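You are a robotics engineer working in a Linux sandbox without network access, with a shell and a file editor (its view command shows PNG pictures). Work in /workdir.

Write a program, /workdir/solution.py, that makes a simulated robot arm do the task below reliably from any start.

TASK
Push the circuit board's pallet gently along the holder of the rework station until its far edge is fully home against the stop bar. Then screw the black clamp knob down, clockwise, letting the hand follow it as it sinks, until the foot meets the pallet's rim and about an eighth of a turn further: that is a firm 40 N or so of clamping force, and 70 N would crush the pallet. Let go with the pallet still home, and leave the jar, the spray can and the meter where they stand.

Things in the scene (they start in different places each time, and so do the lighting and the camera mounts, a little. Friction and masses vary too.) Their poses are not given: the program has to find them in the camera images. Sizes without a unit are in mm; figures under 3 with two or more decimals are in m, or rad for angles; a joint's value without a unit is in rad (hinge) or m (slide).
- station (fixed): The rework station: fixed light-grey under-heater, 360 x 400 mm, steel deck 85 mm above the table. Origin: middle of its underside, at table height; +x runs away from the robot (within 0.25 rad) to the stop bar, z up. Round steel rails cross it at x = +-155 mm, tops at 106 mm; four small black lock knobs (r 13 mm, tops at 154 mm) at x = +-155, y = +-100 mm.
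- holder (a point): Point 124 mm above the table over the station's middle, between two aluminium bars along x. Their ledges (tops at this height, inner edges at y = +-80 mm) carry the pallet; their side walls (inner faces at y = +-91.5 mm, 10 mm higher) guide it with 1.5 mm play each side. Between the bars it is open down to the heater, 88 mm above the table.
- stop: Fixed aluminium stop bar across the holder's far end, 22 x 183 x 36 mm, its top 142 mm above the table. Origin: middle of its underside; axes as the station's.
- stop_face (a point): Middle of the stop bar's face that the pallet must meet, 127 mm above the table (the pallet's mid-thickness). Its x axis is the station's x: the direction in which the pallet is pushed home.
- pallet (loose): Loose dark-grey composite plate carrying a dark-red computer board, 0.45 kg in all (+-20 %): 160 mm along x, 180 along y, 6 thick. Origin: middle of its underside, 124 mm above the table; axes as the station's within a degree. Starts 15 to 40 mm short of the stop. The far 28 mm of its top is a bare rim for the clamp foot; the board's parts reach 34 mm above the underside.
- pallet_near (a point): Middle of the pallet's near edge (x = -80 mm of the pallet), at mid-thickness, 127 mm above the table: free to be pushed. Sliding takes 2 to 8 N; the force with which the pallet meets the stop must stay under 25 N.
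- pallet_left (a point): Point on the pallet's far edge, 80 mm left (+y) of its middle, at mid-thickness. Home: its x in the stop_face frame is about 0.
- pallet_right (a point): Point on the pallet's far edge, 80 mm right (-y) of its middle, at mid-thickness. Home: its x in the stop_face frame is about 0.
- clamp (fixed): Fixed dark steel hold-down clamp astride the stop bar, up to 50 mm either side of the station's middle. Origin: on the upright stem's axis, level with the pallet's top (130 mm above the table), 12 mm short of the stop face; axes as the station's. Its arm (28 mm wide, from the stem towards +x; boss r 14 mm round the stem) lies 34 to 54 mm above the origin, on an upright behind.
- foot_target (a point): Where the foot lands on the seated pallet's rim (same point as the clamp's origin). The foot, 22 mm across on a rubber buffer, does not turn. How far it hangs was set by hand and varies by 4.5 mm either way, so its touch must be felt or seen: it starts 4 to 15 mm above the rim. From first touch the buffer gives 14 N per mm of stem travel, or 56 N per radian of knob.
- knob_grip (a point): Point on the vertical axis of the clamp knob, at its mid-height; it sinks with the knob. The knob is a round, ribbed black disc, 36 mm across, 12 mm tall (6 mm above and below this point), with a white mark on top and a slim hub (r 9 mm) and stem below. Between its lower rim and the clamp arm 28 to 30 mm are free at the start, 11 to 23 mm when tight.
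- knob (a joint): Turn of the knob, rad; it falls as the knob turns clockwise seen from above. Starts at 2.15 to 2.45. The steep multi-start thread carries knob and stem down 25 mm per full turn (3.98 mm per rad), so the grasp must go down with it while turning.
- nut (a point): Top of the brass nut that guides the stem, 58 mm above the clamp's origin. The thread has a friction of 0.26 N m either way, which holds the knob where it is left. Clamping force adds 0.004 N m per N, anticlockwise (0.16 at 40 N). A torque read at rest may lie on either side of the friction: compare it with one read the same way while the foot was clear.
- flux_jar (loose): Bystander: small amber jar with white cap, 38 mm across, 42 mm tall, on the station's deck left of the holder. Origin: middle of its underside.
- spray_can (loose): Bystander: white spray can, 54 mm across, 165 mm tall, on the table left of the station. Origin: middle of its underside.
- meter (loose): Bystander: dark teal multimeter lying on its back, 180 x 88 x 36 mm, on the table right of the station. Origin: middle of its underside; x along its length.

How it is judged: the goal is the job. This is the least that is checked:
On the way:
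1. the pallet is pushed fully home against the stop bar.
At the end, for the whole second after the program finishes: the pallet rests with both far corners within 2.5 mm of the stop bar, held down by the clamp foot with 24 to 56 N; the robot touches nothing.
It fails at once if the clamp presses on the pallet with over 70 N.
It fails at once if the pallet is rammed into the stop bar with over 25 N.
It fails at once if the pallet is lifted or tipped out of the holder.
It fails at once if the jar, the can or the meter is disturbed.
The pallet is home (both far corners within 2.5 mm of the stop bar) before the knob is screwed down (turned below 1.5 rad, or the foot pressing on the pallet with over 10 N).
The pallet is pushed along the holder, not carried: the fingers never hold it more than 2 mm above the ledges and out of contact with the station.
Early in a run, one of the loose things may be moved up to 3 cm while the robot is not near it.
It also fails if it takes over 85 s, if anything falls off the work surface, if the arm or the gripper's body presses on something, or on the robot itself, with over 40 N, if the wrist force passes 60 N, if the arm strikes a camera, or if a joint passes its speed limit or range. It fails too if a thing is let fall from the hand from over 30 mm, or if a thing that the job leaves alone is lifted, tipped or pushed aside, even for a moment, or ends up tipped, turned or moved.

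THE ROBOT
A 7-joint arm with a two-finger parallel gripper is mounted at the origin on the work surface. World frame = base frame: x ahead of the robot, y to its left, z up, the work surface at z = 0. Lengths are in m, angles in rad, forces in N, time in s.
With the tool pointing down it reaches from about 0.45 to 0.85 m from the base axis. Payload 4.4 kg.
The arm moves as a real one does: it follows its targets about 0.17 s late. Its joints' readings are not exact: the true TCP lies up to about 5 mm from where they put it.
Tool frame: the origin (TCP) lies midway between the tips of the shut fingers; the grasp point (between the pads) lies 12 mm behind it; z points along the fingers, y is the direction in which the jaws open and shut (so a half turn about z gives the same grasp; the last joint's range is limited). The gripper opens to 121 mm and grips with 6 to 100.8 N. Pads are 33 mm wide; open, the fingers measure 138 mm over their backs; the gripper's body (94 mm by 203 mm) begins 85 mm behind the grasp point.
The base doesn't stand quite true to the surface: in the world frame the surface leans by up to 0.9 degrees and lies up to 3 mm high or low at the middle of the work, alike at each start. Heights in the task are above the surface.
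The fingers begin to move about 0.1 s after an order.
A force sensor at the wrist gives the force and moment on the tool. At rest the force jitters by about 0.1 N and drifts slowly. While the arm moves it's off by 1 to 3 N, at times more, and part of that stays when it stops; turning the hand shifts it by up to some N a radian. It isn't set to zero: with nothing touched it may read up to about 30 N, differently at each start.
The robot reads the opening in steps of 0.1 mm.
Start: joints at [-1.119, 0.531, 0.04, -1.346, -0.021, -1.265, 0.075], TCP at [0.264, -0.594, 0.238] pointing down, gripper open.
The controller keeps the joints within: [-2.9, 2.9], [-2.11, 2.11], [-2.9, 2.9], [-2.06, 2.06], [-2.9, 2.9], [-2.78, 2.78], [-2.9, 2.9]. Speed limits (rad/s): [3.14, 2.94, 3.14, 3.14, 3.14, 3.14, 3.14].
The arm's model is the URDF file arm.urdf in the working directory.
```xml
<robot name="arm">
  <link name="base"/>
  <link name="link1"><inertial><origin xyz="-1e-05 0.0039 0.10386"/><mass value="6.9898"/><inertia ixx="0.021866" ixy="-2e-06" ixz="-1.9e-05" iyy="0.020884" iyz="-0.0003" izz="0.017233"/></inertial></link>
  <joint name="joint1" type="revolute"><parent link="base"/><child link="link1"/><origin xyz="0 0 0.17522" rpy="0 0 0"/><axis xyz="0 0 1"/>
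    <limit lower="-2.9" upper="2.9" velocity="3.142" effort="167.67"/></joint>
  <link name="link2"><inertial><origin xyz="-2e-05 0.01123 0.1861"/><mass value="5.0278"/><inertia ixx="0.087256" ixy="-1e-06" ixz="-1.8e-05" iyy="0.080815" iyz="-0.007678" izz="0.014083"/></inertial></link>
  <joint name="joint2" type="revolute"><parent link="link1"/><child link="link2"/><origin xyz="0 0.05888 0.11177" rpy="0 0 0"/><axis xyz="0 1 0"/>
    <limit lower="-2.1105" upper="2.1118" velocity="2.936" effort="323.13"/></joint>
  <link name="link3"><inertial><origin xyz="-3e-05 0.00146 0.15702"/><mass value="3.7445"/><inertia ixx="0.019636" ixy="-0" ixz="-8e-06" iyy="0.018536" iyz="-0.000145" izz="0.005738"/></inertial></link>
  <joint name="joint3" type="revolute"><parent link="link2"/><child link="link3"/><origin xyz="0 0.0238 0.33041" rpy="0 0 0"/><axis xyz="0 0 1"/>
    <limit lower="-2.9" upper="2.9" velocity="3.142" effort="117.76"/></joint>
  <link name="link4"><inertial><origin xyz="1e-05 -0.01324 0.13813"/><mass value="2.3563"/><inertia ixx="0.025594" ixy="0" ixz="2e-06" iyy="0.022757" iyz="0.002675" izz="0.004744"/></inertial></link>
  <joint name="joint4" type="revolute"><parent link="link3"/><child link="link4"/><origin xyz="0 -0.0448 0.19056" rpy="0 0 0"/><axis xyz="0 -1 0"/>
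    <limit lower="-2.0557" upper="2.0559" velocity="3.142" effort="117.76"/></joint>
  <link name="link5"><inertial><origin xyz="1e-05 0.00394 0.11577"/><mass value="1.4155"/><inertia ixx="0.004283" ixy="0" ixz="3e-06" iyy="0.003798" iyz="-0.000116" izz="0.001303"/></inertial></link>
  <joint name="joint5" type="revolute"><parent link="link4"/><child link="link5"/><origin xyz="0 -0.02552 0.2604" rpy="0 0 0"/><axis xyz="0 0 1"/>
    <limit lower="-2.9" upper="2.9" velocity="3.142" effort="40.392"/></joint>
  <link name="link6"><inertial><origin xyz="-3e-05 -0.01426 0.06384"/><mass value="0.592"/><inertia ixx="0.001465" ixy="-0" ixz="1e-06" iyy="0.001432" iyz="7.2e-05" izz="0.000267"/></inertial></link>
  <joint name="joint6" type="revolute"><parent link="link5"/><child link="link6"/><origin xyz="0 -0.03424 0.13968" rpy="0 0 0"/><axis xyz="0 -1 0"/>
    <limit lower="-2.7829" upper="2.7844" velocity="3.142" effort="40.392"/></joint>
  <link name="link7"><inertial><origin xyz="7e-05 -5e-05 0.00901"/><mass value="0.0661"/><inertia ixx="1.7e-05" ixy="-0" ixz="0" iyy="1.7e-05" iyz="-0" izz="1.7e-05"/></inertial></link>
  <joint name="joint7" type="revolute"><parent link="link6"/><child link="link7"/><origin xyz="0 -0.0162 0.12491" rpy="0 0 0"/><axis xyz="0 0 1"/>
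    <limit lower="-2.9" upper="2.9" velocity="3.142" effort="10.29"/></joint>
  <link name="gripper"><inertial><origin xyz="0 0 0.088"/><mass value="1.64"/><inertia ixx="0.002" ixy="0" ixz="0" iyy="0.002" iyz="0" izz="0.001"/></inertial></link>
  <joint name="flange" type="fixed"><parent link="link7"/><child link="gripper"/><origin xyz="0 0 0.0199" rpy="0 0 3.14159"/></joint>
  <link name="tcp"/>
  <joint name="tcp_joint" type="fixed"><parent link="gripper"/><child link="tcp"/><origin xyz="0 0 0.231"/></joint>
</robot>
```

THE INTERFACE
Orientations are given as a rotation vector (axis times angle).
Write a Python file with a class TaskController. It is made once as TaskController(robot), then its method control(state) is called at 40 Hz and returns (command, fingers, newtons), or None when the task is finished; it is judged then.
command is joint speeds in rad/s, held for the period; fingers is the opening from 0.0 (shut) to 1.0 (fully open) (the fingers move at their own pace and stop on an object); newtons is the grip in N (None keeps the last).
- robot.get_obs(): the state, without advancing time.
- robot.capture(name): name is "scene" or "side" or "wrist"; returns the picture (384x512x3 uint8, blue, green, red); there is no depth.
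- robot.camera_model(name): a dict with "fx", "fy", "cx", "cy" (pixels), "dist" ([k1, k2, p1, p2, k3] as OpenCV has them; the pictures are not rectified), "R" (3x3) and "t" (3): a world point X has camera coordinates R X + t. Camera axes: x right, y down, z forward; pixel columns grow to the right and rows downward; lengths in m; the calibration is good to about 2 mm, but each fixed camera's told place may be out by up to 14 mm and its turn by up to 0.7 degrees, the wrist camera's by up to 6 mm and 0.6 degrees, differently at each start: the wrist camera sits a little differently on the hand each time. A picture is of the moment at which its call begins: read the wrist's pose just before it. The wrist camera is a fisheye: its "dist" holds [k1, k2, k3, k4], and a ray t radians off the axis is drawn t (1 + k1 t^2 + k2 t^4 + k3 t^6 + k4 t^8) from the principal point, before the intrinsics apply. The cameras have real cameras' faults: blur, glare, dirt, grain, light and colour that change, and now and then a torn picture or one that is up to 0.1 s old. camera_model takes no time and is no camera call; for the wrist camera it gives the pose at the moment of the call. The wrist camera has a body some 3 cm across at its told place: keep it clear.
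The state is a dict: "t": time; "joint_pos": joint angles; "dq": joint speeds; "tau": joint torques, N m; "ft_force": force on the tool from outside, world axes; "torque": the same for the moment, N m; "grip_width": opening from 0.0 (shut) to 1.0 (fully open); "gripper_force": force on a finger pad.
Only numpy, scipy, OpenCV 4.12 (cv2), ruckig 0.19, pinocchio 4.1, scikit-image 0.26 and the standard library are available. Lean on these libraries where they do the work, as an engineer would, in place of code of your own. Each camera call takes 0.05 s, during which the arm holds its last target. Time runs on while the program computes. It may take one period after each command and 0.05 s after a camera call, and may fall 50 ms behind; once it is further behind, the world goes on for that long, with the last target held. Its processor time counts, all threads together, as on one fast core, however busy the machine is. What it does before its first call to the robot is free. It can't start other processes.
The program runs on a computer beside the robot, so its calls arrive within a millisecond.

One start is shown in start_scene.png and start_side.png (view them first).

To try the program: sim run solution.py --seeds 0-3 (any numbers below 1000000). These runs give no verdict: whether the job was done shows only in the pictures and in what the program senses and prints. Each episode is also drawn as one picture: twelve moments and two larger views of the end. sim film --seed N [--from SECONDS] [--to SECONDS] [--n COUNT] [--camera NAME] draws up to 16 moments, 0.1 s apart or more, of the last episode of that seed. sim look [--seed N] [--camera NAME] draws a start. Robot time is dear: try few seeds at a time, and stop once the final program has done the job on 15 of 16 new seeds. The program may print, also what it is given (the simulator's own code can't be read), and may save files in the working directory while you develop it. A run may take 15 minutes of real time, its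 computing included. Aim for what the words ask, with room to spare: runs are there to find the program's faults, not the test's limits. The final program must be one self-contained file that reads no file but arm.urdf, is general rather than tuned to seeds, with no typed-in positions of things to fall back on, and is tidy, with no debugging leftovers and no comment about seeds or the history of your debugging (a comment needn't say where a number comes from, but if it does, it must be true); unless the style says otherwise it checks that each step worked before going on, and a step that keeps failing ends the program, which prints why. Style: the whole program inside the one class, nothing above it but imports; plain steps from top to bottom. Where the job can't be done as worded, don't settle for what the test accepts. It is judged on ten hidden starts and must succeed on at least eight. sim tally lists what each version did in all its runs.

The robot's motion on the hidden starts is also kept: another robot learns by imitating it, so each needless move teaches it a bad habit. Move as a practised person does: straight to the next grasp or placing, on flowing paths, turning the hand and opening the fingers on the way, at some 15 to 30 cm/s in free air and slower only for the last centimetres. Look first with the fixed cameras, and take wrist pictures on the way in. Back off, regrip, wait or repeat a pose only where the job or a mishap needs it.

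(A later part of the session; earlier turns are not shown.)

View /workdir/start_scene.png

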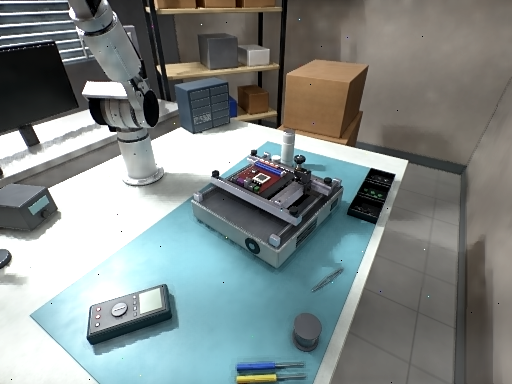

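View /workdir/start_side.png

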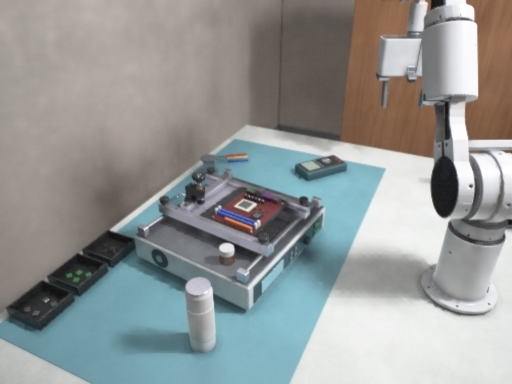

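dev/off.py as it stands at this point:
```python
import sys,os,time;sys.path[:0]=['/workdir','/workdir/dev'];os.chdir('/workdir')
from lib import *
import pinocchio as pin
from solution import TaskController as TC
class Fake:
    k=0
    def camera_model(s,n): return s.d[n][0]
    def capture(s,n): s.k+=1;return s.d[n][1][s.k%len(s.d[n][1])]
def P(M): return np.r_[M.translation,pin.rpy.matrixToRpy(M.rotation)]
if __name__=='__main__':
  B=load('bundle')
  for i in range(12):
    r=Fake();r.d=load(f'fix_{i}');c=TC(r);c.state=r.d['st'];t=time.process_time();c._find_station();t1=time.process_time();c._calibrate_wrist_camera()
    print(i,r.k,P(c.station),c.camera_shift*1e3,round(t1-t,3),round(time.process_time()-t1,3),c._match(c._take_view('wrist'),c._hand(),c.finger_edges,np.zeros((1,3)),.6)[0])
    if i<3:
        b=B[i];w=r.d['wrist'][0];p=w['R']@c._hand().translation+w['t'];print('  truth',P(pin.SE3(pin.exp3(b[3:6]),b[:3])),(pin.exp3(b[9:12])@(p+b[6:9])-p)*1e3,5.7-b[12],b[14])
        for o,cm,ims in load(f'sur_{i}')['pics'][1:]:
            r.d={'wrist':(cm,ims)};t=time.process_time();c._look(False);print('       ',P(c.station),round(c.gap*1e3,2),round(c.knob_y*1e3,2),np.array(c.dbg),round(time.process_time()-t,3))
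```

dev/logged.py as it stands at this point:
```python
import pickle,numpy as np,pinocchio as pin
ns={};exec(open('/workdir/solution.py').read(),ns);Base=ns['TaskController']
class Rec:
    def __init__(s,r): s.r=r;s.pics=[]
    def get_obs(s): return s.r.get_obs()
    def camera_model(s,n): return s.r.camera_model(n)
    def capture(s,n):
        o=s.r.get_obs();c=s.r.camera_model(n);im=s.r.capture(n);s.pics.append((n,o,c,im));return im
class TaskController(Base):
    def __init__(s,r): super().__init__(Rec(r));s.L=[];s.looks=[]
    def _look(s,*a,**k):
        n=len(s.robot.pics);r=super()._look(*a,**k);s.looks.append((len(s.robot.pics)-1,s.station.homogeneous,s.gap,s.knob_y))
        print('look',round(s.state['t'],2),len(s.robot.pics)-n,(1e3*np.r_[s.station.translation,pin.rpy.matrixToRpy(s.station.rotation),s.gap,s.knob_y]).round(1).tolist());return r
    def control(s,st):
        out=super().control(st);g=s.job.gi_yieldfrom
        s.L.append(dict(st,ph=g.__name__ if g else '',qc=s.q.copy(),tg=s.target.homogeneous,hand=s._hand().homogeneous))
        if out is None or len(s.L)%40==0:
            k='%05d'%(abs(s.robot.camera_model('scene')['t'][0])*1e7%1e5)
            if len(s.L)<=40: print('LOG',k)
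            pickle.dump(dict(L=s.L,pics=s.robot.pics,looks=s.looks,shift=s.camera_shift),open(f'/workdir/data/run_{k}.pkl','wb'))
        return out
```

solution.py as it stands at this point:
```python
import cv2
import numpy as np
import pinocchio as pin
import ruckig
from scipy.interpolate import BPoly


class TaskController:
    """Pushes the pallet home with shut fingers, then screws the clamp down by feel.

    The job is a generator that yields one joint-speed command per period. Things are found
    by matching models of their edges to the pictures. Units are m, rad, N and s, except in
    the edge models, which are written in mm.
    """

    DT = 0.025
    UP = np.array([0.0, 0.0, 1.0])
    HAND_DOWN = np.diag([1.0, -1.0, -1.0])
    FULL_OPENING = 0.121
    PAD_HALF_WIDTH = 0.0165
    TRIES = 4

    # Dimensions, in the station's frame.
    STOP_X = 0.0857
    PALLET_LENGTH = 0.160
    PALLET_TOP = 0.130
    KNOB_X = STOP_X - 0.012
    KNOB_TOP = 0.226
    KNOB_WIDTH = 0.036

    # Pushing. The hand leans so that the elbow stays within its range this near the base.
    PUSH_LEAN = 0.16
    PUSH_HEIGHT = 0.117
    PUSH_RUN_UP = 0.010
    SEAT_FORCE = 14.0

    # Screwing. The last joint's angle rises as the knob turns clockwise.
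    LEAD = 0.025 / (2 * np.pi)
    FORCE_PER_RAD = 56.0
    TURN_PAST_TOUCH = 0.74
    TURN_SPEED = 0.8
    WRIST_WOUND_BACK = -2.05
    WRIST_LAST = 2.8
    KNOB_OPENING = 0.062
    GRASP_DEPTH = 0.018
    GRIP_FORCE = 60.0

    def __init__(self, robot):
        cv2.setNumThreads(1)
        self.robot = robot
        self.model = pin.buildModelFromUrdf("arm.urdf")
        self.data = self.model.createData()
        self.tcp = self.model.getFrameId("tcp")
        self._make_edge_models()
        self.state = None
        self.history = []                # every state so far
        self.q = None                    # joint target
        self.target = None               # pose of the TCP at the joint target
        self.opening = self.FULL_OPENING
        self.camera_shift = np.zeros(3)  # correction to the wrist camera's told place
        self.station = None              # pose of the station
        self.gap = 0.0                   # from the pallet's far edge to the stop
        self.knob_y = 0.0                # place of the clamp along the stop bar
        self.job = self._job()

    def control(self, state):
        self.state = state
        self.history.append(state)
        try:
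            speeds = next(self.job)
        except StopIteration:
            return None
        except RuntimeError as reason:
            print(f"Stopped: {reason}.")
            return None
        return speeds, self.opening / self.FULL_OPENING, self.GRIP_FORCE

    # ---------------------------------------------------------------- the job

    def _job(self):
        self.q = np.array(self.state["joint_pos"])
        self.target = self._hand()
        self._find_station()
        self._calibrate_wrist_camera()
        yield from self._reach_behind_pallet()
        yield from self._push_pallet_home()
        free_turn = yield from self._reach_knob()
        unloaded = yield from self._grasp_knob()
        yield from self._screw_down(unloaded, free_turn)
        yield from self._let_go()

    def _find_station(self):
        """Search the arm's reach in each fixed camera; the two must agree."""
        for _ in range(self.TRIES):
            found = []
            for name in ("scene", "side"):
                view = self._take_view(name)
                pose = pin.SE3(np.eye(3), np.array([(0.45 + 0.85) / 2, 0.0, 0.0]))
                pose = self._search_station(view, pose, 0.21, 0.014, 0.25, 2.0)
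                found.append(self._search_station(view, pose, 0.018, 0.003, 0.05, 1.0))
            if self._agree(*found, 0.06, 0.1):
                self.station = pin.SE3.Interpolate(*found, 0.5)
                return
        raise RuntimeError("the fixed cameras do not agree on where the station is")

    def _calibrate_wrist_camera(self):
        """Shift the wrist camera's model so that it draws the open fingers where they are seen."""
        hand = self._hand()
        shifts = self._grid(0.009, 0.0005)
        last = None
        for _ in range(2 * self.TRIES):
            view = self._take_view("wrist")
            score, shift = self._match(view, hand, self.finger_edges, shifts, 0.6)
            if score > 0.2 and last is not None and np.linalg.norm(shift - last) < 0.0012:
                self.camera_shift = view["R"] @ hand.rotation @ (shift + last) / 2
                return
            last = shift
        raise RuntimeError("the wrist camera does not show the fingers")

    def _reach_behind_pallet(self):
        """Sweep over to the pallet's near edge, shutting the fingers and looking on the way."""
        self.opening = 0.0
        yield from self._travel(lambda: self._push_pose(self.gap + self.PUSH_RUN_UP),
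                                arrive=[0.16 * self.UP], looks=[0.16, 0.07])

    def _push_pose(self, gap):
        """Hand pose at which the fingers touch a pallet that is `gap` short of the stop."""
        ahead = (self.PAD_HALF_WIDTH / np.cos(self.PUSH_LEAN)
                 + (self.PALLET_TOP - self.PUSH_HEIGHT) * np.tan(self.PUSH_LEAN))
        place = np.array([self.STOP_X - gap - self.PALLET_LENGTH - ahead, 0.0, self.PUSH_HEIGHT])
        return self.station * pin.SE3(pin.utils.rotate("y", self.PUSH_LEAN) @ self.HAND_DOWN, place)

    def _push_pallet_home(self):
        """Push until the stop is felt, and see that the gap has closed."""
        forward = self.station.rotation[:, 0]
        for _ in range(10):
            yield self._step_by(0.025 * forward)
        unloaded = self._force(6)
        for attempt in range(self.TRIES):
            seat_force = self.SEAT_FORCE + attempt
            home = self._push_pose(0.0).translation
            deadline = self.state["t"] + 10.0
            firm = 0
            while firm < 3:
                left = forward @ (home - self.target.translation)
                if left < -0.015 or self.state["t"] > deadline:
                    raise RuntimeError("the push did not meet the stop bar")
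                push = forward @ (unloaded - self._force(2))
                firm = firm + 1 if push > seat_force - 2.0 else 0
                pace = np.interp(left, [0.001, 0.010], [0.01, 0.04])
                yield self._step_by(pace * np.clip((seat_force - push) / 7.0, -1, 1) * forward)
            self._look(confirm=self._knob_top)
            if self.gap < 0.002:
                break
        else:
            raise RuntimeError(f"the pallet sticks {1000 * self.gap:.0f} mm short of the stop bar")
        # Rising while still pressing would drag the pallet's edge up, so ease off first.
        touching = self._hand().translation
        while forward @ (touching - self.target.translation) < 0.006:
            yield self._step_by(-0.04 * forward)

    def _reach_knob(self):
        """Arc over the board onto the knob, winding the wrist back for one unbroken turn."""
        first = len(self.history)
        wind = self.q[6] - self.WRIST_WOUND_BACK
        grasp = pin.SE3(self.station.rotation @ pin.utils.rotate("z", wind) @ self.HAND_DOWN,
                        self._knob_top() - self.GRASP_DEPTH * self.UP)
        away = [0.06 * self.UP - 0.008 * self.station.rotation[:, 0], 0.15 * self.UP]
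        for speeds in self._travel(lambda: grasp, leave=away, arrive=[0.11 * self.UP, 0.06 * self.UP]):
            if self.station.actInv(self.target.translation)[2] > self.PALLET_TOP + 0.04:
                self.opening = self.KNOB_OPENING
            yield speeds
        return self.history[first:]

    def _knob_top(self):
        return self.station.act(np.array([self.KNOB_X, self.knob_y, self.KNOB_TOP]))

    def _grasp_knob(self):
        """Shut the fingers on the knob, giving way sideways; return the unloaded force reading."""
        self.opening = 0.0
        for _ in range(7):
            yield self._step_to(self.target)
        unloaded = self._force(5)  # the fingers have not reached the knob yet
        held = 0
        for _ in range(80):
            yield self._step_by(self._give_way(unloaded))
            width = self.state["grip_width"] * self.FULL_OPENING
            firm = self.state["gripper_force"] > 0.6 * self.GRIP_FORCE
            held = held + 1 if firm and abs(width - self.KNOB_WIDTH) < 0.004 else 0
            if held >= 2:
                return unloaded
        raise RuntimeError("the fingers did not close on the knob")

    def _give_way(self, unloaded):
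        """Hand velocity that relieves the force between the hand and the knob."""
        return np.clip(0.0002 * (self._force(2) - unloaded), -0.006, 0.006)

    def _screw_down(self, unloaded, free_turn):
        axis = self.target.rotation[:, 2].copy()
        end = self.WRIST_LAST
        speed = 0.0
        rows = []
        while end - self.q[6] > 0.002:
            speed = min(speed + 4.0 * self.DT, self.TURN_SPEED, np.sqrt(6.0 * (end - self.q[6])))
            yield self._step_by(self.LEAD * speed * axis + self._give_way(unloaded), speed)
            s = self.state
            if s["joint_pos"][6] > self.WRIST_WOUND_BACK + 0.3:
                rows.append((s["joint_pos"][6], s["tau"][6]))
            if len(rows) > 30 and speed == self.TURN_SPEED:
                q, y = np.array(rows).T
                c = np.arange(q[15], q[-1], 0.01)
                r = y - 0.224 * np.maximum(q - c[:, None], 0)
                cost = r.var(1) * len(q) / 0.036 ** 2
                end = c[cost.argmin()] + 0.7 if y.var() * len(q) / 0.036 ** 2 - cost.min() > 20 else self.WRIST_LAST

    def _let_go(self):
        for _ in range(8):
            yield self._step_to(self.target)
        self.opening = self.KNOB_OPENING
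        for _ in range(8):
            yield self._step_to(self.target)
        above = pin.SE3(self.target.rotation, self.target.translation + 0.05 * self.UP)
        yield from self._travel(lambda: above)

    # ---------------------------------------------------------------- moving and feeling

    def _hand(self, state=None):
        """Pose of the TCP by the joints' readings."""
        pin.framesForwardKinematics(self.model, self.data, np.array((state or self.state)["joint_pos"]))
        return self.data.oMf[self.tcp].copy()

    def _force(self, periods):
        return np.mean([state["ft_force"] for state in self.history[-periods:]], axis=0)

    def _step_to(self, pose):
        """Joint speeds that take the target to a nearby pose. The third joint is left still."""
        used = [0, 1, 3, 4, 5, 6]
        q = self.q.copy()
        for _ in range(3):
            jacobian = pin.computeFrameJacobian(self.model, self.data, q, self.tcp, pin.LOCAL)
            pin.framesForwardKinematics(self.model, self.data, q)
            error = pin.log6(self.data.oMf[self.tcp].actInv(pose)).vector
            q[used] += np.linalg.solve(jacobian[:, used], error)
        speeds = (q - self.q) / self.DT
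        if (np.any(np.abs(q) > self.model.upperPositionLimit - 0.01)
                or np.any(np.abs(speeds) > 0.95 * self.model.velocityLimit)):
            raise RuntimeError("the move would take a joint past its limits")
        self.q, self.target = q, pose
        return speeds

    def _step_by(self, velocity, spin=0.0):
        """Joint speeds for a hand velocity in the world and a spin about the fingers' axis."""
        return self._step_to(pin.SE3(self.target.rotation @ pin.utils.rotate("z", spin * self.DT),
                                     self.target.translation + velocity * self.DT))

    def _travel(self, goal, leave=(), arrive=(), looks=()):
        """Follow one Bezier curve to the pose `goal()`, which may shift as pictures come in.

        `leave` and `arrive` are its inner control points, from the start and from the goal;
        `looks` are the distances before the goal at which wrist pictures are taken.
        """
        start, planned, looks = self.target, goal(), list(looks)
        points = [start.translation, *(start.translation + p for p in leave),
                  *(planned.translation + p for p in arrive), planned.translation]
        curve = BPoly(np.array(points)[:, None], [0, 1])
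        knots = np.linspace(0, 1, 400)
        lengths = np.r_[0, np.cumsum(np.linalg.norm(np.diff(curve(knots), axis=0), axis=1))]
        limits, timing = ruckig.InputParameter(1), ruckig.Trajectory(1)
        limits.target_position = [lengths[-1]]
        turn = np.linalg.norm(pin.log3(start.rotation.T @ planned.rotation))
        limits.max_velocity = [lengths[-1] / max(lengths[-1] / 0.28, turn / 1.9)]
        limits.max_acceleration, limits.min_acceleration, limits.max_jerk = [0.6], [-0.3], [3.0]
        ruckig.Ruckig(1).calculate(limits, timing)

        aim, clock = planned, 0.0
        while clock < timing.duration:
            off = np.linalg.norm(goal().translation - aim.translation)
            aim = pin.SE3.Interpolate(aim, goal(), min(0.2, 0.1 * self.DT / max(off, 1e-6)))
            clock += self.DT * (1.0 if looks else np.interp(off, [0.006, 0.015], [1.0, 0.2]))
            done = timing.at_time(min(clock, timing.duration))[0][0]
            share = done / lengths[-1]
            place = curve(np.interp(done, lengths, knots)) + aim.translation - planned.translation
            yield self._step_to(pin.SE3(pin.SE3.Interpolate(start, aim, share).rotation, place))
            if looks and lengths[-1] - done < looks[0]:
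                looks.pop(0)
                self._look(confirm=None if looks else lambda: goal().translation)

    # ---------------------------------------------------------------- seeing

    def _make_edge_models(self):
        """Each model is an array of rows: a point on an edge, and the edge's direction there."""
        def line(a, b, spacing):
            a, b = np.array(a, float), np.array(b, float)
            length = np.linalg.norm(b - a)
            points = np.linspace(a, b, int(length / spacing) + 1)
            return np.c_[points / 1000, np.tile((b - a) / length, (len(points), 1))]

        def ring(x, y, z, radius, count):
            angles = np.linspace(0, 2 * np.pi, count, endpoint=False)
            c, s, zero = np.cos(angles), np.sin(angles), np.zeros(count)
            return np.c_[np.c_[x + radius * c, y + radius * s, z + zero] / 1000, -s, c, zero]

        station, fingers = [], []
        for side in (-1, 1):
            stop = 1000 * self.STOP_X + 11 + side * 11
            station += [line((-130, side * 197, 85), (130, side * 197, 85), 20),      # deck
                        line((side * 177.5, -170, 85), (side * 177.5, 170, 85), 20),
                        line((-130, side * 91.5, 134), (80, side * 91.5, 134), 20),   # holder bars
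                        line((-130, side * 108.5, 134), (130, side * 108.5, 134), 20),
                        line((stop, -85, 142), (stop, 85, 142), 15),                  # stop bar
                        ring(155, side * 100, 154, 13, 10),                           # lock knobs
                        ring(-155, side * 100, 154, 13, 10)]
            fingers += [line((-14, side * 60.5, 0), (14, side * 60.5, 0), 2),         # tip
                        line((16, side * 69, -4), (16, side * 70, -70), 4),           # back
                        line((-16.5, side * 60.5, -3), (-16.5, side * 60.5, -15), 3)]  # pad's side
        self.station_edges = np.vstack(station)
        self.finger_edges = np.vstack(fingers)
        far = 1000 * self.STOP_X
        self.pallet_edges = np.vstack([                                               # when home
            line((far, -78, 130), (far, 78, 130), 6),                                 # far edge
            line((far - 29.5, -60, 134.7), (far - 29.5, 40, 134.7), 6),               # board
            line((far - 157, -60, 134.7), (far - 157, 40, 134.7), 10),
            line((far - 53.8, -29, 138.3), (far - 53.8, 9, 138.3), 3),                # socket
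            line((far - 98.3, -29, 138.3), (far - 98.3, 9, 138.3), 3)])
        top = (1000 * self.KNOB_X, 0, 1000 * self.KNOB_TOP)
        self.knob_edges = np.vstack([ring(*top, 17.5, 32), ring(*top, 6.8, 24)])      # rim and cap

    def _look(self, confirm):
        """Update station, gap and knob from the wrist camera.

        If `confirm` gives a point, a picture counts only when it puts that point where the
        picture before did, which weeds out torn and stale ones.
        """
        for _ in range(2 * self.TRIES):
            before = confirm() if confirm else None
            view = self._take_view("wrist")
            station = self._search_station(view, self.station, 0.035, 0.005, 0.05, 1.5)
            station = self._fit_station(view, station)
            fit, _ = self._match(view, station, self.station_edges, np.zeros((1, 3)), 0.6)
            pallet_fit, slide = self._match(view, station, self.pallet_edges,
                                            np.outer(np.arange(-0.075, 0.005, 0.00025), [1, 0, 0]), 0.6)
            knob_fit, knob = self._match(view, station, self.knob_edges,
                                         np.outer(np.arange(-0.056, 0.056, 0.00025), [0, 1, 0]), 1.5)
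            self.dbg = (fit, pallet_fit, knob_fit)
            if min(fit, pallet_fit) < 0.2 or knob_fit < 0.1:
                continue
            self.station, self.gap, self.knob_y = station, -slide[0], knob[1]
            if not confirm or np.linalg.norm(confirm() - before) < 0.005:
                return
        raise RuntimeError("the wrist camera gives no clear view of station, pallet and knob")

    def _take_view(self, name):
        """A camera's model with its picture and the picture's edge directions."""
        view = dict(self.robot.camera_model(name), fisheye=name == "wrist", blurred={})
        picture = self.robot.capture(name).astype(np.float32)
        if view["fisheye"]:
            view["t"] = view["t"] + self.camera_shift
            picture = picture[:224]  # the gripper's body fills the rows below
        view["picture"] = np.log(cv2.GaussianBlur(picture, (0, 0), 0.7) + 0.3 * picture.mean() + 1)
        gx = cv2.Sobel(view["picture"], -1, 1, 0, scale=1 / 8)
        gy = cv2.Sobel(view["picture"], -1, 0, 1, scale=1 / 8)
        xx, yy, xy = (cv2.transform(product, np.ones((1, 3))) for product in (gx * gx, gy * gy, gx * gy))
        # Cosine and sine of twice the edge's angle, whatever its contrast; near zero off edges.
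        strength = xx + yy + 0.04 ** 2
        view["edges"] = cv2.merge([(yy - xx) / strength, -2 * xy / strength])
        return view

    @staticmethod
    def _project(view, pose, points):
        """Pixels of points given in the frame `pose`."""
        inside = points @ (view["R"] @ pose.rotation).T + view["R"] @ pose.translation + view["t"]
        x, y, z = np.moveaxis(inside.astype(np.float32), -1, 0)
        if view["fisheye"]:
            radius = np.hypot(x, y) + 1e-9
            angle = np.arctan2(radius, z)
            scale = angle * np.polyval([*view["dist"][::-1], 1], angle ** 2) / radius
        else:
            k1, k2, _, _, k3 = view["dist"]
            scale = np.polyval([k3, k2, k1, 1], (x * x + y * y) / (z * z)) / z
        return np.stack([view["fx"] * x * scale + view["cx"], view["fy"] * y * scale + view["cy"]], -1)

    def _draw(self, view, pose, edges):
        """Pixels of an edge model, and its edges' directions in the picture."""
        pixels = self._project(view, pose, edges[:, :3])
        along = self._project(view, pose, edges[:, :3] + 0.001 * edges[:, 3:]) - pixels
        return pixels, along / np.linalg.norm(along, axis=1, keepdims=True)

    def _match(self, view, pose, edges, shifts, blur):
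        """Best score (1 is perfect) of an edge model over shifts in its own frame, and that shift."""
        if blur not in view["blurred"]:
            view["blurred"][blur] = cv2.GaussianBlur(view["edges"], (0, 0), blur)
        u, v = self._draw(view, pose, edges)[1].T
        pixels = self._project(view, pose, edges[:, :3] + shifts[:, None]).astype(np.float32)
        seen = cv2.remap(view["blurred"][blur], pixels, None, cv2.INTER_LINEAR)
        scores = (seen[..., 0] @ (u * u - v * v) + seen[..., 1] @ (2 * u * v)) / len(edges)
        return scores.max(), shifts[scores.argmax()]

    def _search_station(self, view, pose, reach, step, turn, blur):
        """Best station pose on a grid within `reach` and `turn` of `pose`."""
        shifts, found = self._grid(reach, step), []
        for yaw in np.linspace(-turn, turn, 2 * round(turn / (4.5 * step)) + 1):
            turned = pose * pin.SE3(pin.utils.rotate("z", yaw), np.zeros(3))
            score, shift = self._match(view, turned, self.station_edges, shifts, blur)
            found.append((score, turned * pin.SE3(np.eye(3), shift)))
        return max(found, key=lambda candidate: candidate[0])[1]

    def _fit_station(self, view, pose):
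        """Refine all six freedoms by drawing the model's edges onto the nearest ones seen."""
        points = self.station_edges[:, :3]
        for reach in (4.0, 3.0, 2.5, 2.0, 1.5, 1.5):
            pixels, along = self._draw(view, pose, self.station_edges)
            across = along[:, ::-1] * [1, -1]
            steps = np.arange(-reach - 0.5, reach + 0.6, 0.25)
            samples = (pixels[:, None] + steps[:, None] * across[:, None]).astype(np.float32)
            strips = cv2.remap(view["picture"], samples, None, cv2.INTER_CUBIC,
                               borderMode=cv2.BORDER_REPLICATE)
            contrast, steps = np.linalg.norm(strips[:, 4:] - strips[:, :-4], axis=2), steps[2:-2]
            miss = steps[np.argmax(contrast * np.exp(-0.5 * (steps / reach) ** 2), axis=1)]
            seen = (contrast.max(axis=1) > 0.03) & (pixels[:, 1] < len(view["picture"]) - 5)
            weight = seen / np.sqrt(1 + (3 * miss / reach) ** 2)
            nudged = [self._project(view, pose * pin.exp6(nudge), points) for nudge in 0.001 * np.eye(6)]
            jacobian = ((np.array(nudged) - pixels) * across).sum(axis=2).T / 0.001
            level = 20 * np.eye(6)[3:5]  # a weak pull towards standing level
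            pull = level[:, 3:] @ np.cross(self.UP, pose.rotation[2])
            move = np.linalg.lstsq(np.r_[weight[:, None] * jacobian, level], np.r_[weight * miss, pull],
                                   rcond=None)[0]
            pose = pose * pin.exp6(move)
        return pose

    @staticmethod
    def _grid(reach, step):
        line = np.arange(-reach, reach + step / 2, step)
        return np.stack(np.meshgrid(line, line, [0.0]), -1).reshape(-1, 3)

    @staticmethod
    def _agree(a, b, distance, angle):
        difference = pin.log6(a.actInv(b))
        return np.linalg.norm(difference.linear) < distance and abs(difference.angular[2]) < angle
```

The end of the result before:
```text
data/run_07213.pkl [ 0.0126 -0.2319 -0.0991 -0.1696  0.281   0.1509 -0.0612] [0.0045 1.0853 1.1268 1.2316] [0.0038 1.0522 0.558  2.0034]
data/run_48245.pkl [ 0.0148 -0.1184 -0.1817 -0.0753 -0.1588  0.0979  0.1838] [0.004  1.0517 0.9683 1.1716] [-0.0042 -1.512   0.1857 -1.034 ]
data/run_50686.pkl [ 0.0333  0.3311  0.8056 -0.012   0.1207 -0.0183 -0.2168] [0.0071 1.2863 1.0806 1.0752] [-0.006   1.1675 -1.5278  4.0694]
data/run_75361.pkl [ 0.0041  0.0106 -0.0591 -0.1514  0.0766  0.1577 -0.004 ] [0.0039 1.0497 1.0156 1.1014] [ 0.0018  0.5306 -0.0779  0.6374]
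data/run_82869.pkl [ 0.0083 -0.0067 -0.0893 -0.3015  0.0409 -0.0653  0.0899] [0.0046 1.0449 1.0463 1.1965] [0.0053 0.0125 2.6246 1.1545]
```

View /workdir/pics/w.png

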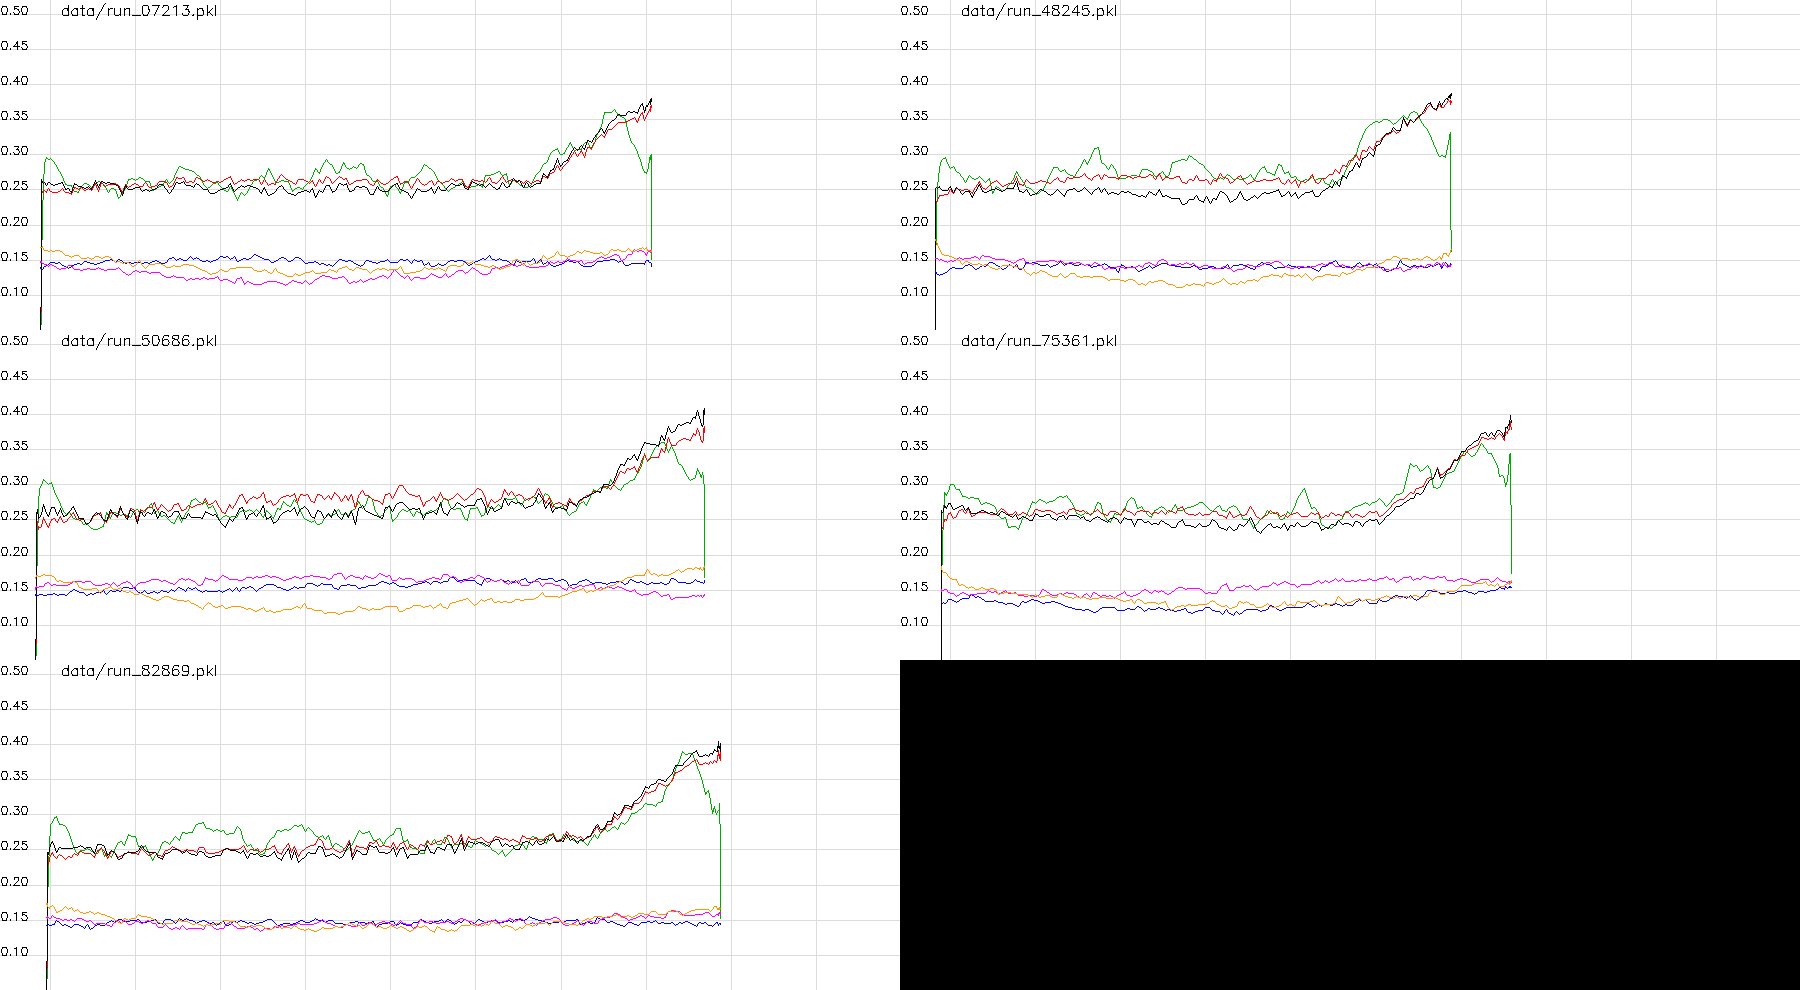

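```bash
cd /workdir; python - <<'E'
s=open('solution.py').read()
def R(a,b):
    global s
    assert a in s,a; s=s.replace(a,b)
def B(a,b,new):
    global s
    i=s.index(a);j=s.index(b,i);s=s[:i]+new+s[j:]
R("PUSH_LEAN = 0.16","PUSH_LEAN = 0.18")
R("    FORCE_PER_RAD = 56.0\n    TURN_PAST_TOUCH = 0.74","    FORCE_PER_RAD = 56.0\n    TURN_PAST_TOUCH = 0.76")
R("-2.05\n    WRIST_LAST = 2.8","-2.2\n    WRIST_LAST = 2.85")
R("self.SEAT_FORCE + attempt","self.SEAT_FORCE + 2 * attempt")
R("        self.q = None   ","        self.free_states = []            # the states in which the hand touched nothing\n        self.q = None   ")
B("        free_turn = yield","    def _find_station",'''        yield from self._reach_knob()
        try:
            unloaded = yield from self._grasp_knob()
            clamping = yield from self._screw_down(unloaded)
        except RuntimeError:
            yield from self._let_go()
            raise
        yield from self._let_go()
        self._check_still_home()
        print(f"Done: the pallet is home and clamped with about {clamping:.0f} N.")

''')
B("    def _reach_knob","    # ---------------------------------------------------------------- moving",'''    def _reach_knob(self):
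        """Arc over the board onto the knob, winding the wrist back for one unbroken turn."""
        wind = self.q[6] - self.WRIST_WOUND_BACK
        rotation = self.station.rotation @ pin.utils.rotate("z", wind) @ self.HAND_DOWN
        leave = [0.06 * self.UP - 0.008 * self.station.rotation[:, 0], 0.15 * self.UP]
        for speeds in self._travel(lambda: pin.SE3(rotation, self._grasp_place()),
                                   leave, arrive=[0.11 * self.UP, 0.06 * self.UP]):
            if self.station.actInv(self.target.translation)[2] > self.PALLET_TOP + 0.04:
                self.opening = self.KNOB_OPENING
            yield speeds

    def _grasp_place(self):
        return self.station.act(np.array([self.KNOB_X, self.knob_y, self.KNOB_TOP - self.GRASP_DEPTH]))

    def _grasp_knob(self):
        """Shut the fingers on the knob, giving way to it; return the unloaded force reading."""
        for attempt in range(self.TRIES):
            if attempt:
                yield from self._let_go()
                self._look(confirm=self._grasp_place)
                grasp = pin.SE3(self.target.rotation, self._grasp_place())
                yield from self._travel(lambda: grasp)
            self.opening = 0.0
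            for _ in range(7):
                yield self._step_to(self.target)
            unloaded = self._force(5)  # the fingers have not reached the knob yet
            for _ in range(40):
                yield self._step_by(self._give_way(unloaded))
                if (self.state["gripper_force"] > 0.8 * self.GRIP_FORCE
                        and abs(self._width() - self.KNOB_WIDTH) < 0.003):
                    return unloaded
        raise RuntimeError("the fingers do not close on the knob")

    def _screw_down(self, unloaded):
        """Turn and sink with the knob to a set angle past the foot's touch; return the force felt."""
        offset = self._learn_torque_offset()
        down = self.target.rotation[:, 2].copy()
        begin = self.q[6]
        angles, torques = [], []
        for _ in range(self.TRIES):
            end, friction, speed = self.WRIST_LAST, np.inf, 0.0
            settled = 0
            while settled < 6:
                left = max(end - self.q[6], 0.0)
                braking = min(np.sqrt(6.0 * left), left / self.DT)
                speed = min(speed + 4.0 * self.DT, self.TURN_SPEED, braking)
                settled += left < 1e-3
                yield self._step_by(self.LEAD * speed * down + self._give_way(unloaded), speed)
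                if self.state["joint_pos"][6] > begin + 0.15:
                    # Through the thread, the hand's push along the stem turns the knob too.
                    load = self.state["torque"] + self.LEAD * (self._force(1) - unloaded)
                    angles.append(self.state["joint_pos"][6])
                    torques.append(self._offset_terms(self.state) @ offset - down @ load)
                if len(angles) > 20 and braking > self.TURN_SPEED:
                    touch, friction = self._find_touch(np.array(angles), np.array(torques))
                    end = min(touch + self.TURN_PAST_TOUCH, self.WRIST_LAST)
                if self.q[6] - self.state["joint_pos"][6] > 0.3 or self._width() < self.KNOB_WIDTH - 0.004:
                    raise RuntimeError("the knob jammed or slipped out of the fingers")
            clamping = (np.mean(torques[-6:]) - friction) / self.LEAD
            if clamping > 56.0:
                raise RuntimeError("the knob turns harder than the clamp's buffer explains")
            if clamping > 27.0:
                return clamping
        raise RuntimeError("the clamp does not tighten")

    def _learn_torque_offset(self):
        """The wrist's torque about the fingers' axis shifts with the hand's attitude: fit how."""
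        terms = np.array([self._offset_terms(state) for state in self.free_states])
        torques = [self._hand(state).rotation[:, 2] @ state["torque"] for state in self.free_states]
        ridge = 0.02 * np.eye(7)[3:]
        return np.linalg.lstsq(np.r_[terms, ridge], np.r_[torques, np.zeros(4)], rcond=None)[0]

    def _offset_terms(self, state):
        """A constant, two terms for the hand's heading and four for its lean."""
        rotation = self._hand(state).rotation
        return np.r_[1.0, rotation[:2, 0], rotation[2, :2], rotation[:2, 2]]

    def _find_touch(self, angles, torques):
        """Fit level friction, then the buffer's ramp; return where the ramp starts, and the level."""
        recent = angles > angles[-1] - 1.3
        angles, torques = angles[recent], torques[recent]
        touches = np.arange(angles[10], angles[-1] + 0.01, 0.005)
        level = torques - self.LEAD * self.FORCE_PER_RAD * np.maximum(angles - touches[:, None], 0)
        best = level.var(axis=1).argmin()
        return touches[best], level[best].mean()

    def _let_go(self):
        """Open the fingers and rise clear of the knob."""
        self.opening = self.KNOB_OPENING
        deadline = self.state["t"] + 2.0
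        while self._width() < self.KNOB_WIDTH + 0.005:
            if self.state["t"] > deadline:
                raise RuntimeError("the fingers do not open")
            yield self._step_to(self.target)
        above = pin.SE3(self.target.rotation, self.target.translation + 0.06 * self.UP)
        yield from self._travel(lambda: above)

    def _check_still_home(self):
        for _ in range(self.TRIES):
            if self._see_pallet(self._take_view("wrist")) and self.gap < 0.0025:
                return
        raise RuntimeError("the pallet is not seen home after clamping")

''')
R('''    def _step_to(self''','''    def _width(self):
        return self.state["grip_width"] * self.FULL_OPENING

    def _give_way(self, unloaded):
        """Hand velocity that relieves the force between the hand and what it holds."""
        return np.clip(0.0003 * (self._force(2) - unloaded), -0.006, 0.006)

    def _step_to(self''')
R('''            if looks and lengths''','''            if np.linalg.norm(self._force(2) - self.history[0]["ft_force"]) > 30.0:
                raise RuntimeError("the hand ran into something")
            if done > 0.02:
                self.free_states.append(self.state)
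            if looks and lengths''')
B("            view = self._take_view(\"wrist\")\n            station = self._search","    def _take_view",'''            view = self._take_view("wrist")
            if not self._see_pallet(view):
                continue
            along_bar = np.outer(np.arange(-0.056, 0.056, 0.00025), [0, 1, 0])
            self.knob_y = self._match(view, self.station, self.knob_edges, along_bar, 1.5)[1][1]
            if not confirm or np.linalg.norm(confirm() - before) < 0.006:
                return
        raise RuntimeError("the wrist camera gives no steady view of station, pallet and knob")

    def _see_pallet(self, view):
        """Update station and gap if the picture shows both clearly; return whether it did."""
        station = self._fit_station(view, self._search_station(view, self.station, 0.04, 0.005, 0.05, 1.5))
        station_score, _ = self._match(view, station, self.station_edges, np.zeros((1, 3)), 0.6)
        along_holder = np.outer(np.arange(-0.075, 0.005, 0.00025), [1, 0, 0])
        pallet_score, slide = self._match(view, station, self.pallet_edges, along_holder, 0.6)
        if station_score < 0.2 or pallet_score < 0.3:
            return False
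        self.station, self.gap = station, -slide[0]
        return True

''')
open('solution.py','w').write(s)
s=open('dev/logged.py').read()
s=s.replace("    def control(","    def _check_still_home(s):\n        n=len(s.robot.pics);super()._check_still_home();print('endgap',len(s.robot.pics)-n,round(s.gap*1e3,1))\n    def control(").replace("len(s.L)%40==0","len(s.L)%160==0").replace("<=40","<=160")
open('dev/logged.py','w').write(s)
E
sim run dev/logged.py --seeds 6-11 | tee o.txt | grep -v drawn; python dev/tq.py $(grep -oP 'LOG \K\d+' o.txt)
cat > dev/co.py <<'E'
from off import *
for i in range(12):
    r=Fake();r.d=load(f'fix_{i}');c=TC(r)
    for n in('scene','side'):
        o=[]
        for k in range(3):
            v=c._take_view(n);p=c._search_station(v,pin.SE3(np.eye(3),np.array([.65,0,0])),.21,.014,.25,2.);p=c._search_station(v,p,.018,.003,.05,1.)
            o.append((np.r_[P(p)[[0,1,5]],c._match(v,p,c.station_edges,np.zeros((1,3)),1.)[0]]*1e3).round())
        print(i,n,*o)
E
python dev/co.py
```

View /workdir/pics/w.png

```text
seed 6: stopped at 5.67 s: the program stopped with an error, or used up its computing time (5.67 s, 0.23 s of it while the program computed)
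  peaks (forces smoothed over 0.04 s; joint_speed as a share of its limit): {'wrist_N': 16.18, 'joint_speed': 0.19}
  printed:
    Traceback (most recent call last):
      File "/workdir/dev/logged.py", line 17, in control
        out=super().control(st);g=s.job.gi_yieldfrom
      File "<string>", line 71, in control
      File "<string>", line 87, in _job
      File "<string>", line 159, in _push_pallet_home
    AttributeError: 'TaskController' object has no attribute '_knob_top'
    look 2.7 1 [585.9, -23.9, 5.3, 4.3, 11.3, -46.0, 21.2, 15.3]
    look 3.1 1 [590.1, -24.7, 5.3, -0.8, -4.8, -57.3, 23.2, 13.8]
    LOG 74357
seed 7: stopped at 5.73 s: the program stopped with an error, or used up its computing time (5.73 s, 0.06 s of it while the program computed)
  peaks (forces smoothed over 0.04 s; joint_speed as a share of its limit): {'wrist_N': 16.66, 'joint_speed': 0.19}
  printed:
    Traceback (most recent call last):
      File "/workdir/dev/logged.py", line 17, in control
        out=super().control(st);g=s.job.gi_yieldfrom
      File "<string>", line 71, in control
      File "<string>", line 87, in _job
      File "<string>", line 159, in _push_pallet_home
    AttributeError: 'TaskController' object has no attribute '_knob_top'
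    look 2.78 1 [592.1, 63.4, 3.6, 7.9, -2.3, -125.7, 19.2, 39.3]
    look 3.18 1 [593.6, 64.9, 2.5, -3.1, -2.6, -128.4, 19.7, 37.8]
    LOG 03926
seed 8: stopped at 5.99 s: the program stopped with an error, or used up its computing time (5.99 s, 0.14 s of it while the program computed)
  peaks (forces smoothed over 0.04 s; joint_speed as a share of its limit): {'wrist_N': 16.18, 'joint_speed': 0.19}
  printed:
    Traceback (most recent call last):
      File "/workdir/dev/logged.py", line 17, in control
        out=super().control(st);g=s.job.gi_yieldfrom
      File "<string>", line 71, in control
      File "<string>", line 87, in _job
      File "<string>", line 159, in _push_pallet_home
    AttributeError: 'TaskController' object has no attribute '_knob_top'
    look 2.69 1 [574.4, 73.6, 2.5, 1.6, 13.9, 146.1, 37.0, -5.5]
    look 3.12 1 [576.9, 76.4, 1.6, -9.1, 1.6, 142.7, 38.2, -9.7]
    LOG 04843
seed 9: stopped at 6.03 s: the program stopped with an error, or used up its computing time (6.03 s, 0.23 s of it while the program computed)
  peaks (forces smoothed over 0.04 s; joint_speed as a share of its limit): {'wrist_N': 15.18, 'joint_speed': 0.19}
  printed:
    Traceback (most recent call last):
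      File "/workdir/dev/logged.py", line 17, in control
        out=super().control(st);g=s.job.gi_yieldfrom
      File "<string>", line 71, in control
      File "<string>", line 87, in _job
      File "<string>", line 159, in _push_pallet_home
    AttributeError: 'TaskController' object has no attribute '_knob_top'
    look 2.71 1 [607.9, -37.1, 4.1, -10.2, 8.0, 148.0, 39.0, 45.0]
    look 3.11 1 [610.0, -35.0, 3.2, -7.3, -5.7, 142.1, 39.0, 43.0]
    LOG 17913
seed 10: stopped at 5.70 s: the program stopped with an error, or used up its computing time (5.7 s, 0.15 s of it while the program computed)
  peaks (forces smoothed over 0.04 s; joint_speed as a share of its limit): {'wrist_N': 15.68, 'joint_speed': 0.18}
  printed:
    Traceback (most recent call last):
      File "/workdir/dev/logged.py", line 17, in control
        out=super().control(st);g=s.job.gi_yieldfrom
      File "<string>", line 71, in control
      File "<string>", line 87, in _job
      File "<string>", line 159, in _push_pallet_home
    AttributeError: 'TaskController' object has no attribute '_knob_top'
    look 2.58 1 [613.6, -46.5, 1.6, 9.4, -8.4, -169.8, 28.5, -33.0]
    look 2.98 1 [614.5, -44.9, -1.1, 4.4, -11.7, -172.4, 28.7, -36.7]
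    LOG 24973
seed 11: stopped at 5.46 s: the program stopped with an error, or used up its computing time (5.46 s, 0.11 s of it while the program computed)
  peaks (forces smoothed over 0.04 s; joint_speed as a share of its limit): {'wrist_N': 15.98, 'joint_speed': 0.19}
  printed:
    Traceback (most recent call last):
      File "/workdir/dev/logged.py", line 17, in control
        out=super().control(st);g=s.job.gi_yieldfrom
      File "<string>", line 71, in control
      File "<string>", line 87, in _job
      File "<string>", line 159, in _push_pallet_home
    AttributeError: 'TaskController' object has no attribute '_knob_top'
    look 2.56 1 [557.7, -2.2, -0.6, 1.7, 5.7, -212.3, 12.5, 40.3]
    look 2.96 2 [563.2, -0.6, -2.3, -9.1, -5.8, -231.7, 15.7, 43.5]
    LOG 14775
6 run
0 scene [ 580.  -22. -250.  423.] [ 580.  -25. -237.  427.] [ 580.  -25. -237.  433.]
0 side [ 572.   -9. -250.  388.] [ 572.   -9. -250.  389.] [ 572.   -9. -250.  389.]
1 scene [ 563.  -26. -200.  432.] [ 563.  -26. -200.  434.] [ 563.  -26. -200.  433.]
1 side [ 573.   -6. -225.  374.] [ 573.   -6. -225.  374.] [ 573.   -6. -225.  374.]
2 scene [591.  63. 213. 455.] [591.  63. 213. 465.] [591.  63. 213. 466.]
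2 side [575.  77. 213. 440.] [575.  77. 213. 439.] [575.  77. 213. 438.]
3 scene [ 595.   10. -200.  432.] [ 595.   10. -200.  433.] [ 595.   10. -200.  436.]
3 side [ 608.   16. -200.  406.] [ 608.   16. -200.  415.] [ 608.   16. -200.  408.]
4 scene [560. -48.  50. 403.] [560. -48.  50. 405.] [560. -48.  50. 404.]
4 side [569. -53.  38. 454.] [569. -53.  38. 455.] [569. -53.  38. 451.]
5 scene [ 602.   45. -100.  459.] [ 602.   45. -100.  464.] [ 599.   46. -100.  465.]
5 side [ 606.   51. -100.  394.] [ 606.   51. -112.  393.] [ 606.   51. -112.  392.]
6 scene [584. -18. -50. 455.] [584. -21. -50. 451.] [584. -21. -50. 456.]
6 side [581. -15. -75. 369.] [ 692. -222.  -50.  404.] [ 691. -222.  -75.  400.]
7 scene [ 586.   74. -150.  465.] [ 586.   74. -150.  464.] [ 586.   74. -150.  461.]
7 side [ 601.   74. -125.  392.] [ 601.   74. -125.  393.] [ 601.   74. -125.  393.]
8 scene [593.  58. 137. 395.] [593.  58. 137. 395.] [593.  58. 137. 395.]
8 side [572.  61. 137. 423.] [572.  61. 137. 424.] [572.  61. 137. 425.]
9 scene [595. -25. 137. 467.] [594. -26. 137. 470.] [594. -26. 137. 470.]
9 side [603.  14. 125. 330.] [603.  14. 125. 331.] [603.  14. 125. 332.]
10 scene [ 612.  -33. -175.  463.] [ 612.  -33. -163.  463.] [ 612.  -33. -163.  462.]
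10 side [ 609.  -21. -163.  438.] [ 609.  -21. -163.  439.] [ 609.  -21. -163.  439.]
11 scene [ 551.  -12. -225.  425.] [ 551.  -12. -225.  425.] [ 551.  -12. -225.  425.]
11 side [ 575.    1. -225.  376.] [ 573.    5. -237.  358.] [ 582.   -6. -237.  367.]
Traceback (most recent call last):
  File "/workdir/dev/tq.py", line 8, in <module>
    i=np.where(ph=='_reach_knob')[0];free=np.r_[np.where(ph=='_reach_behind_pallet')[0],i[12:],i[-1]+np.arange(1,7)]
                                                                                               ~^^^^
IndexError: index -1 is out of bounds for axis 0 with size 0
```

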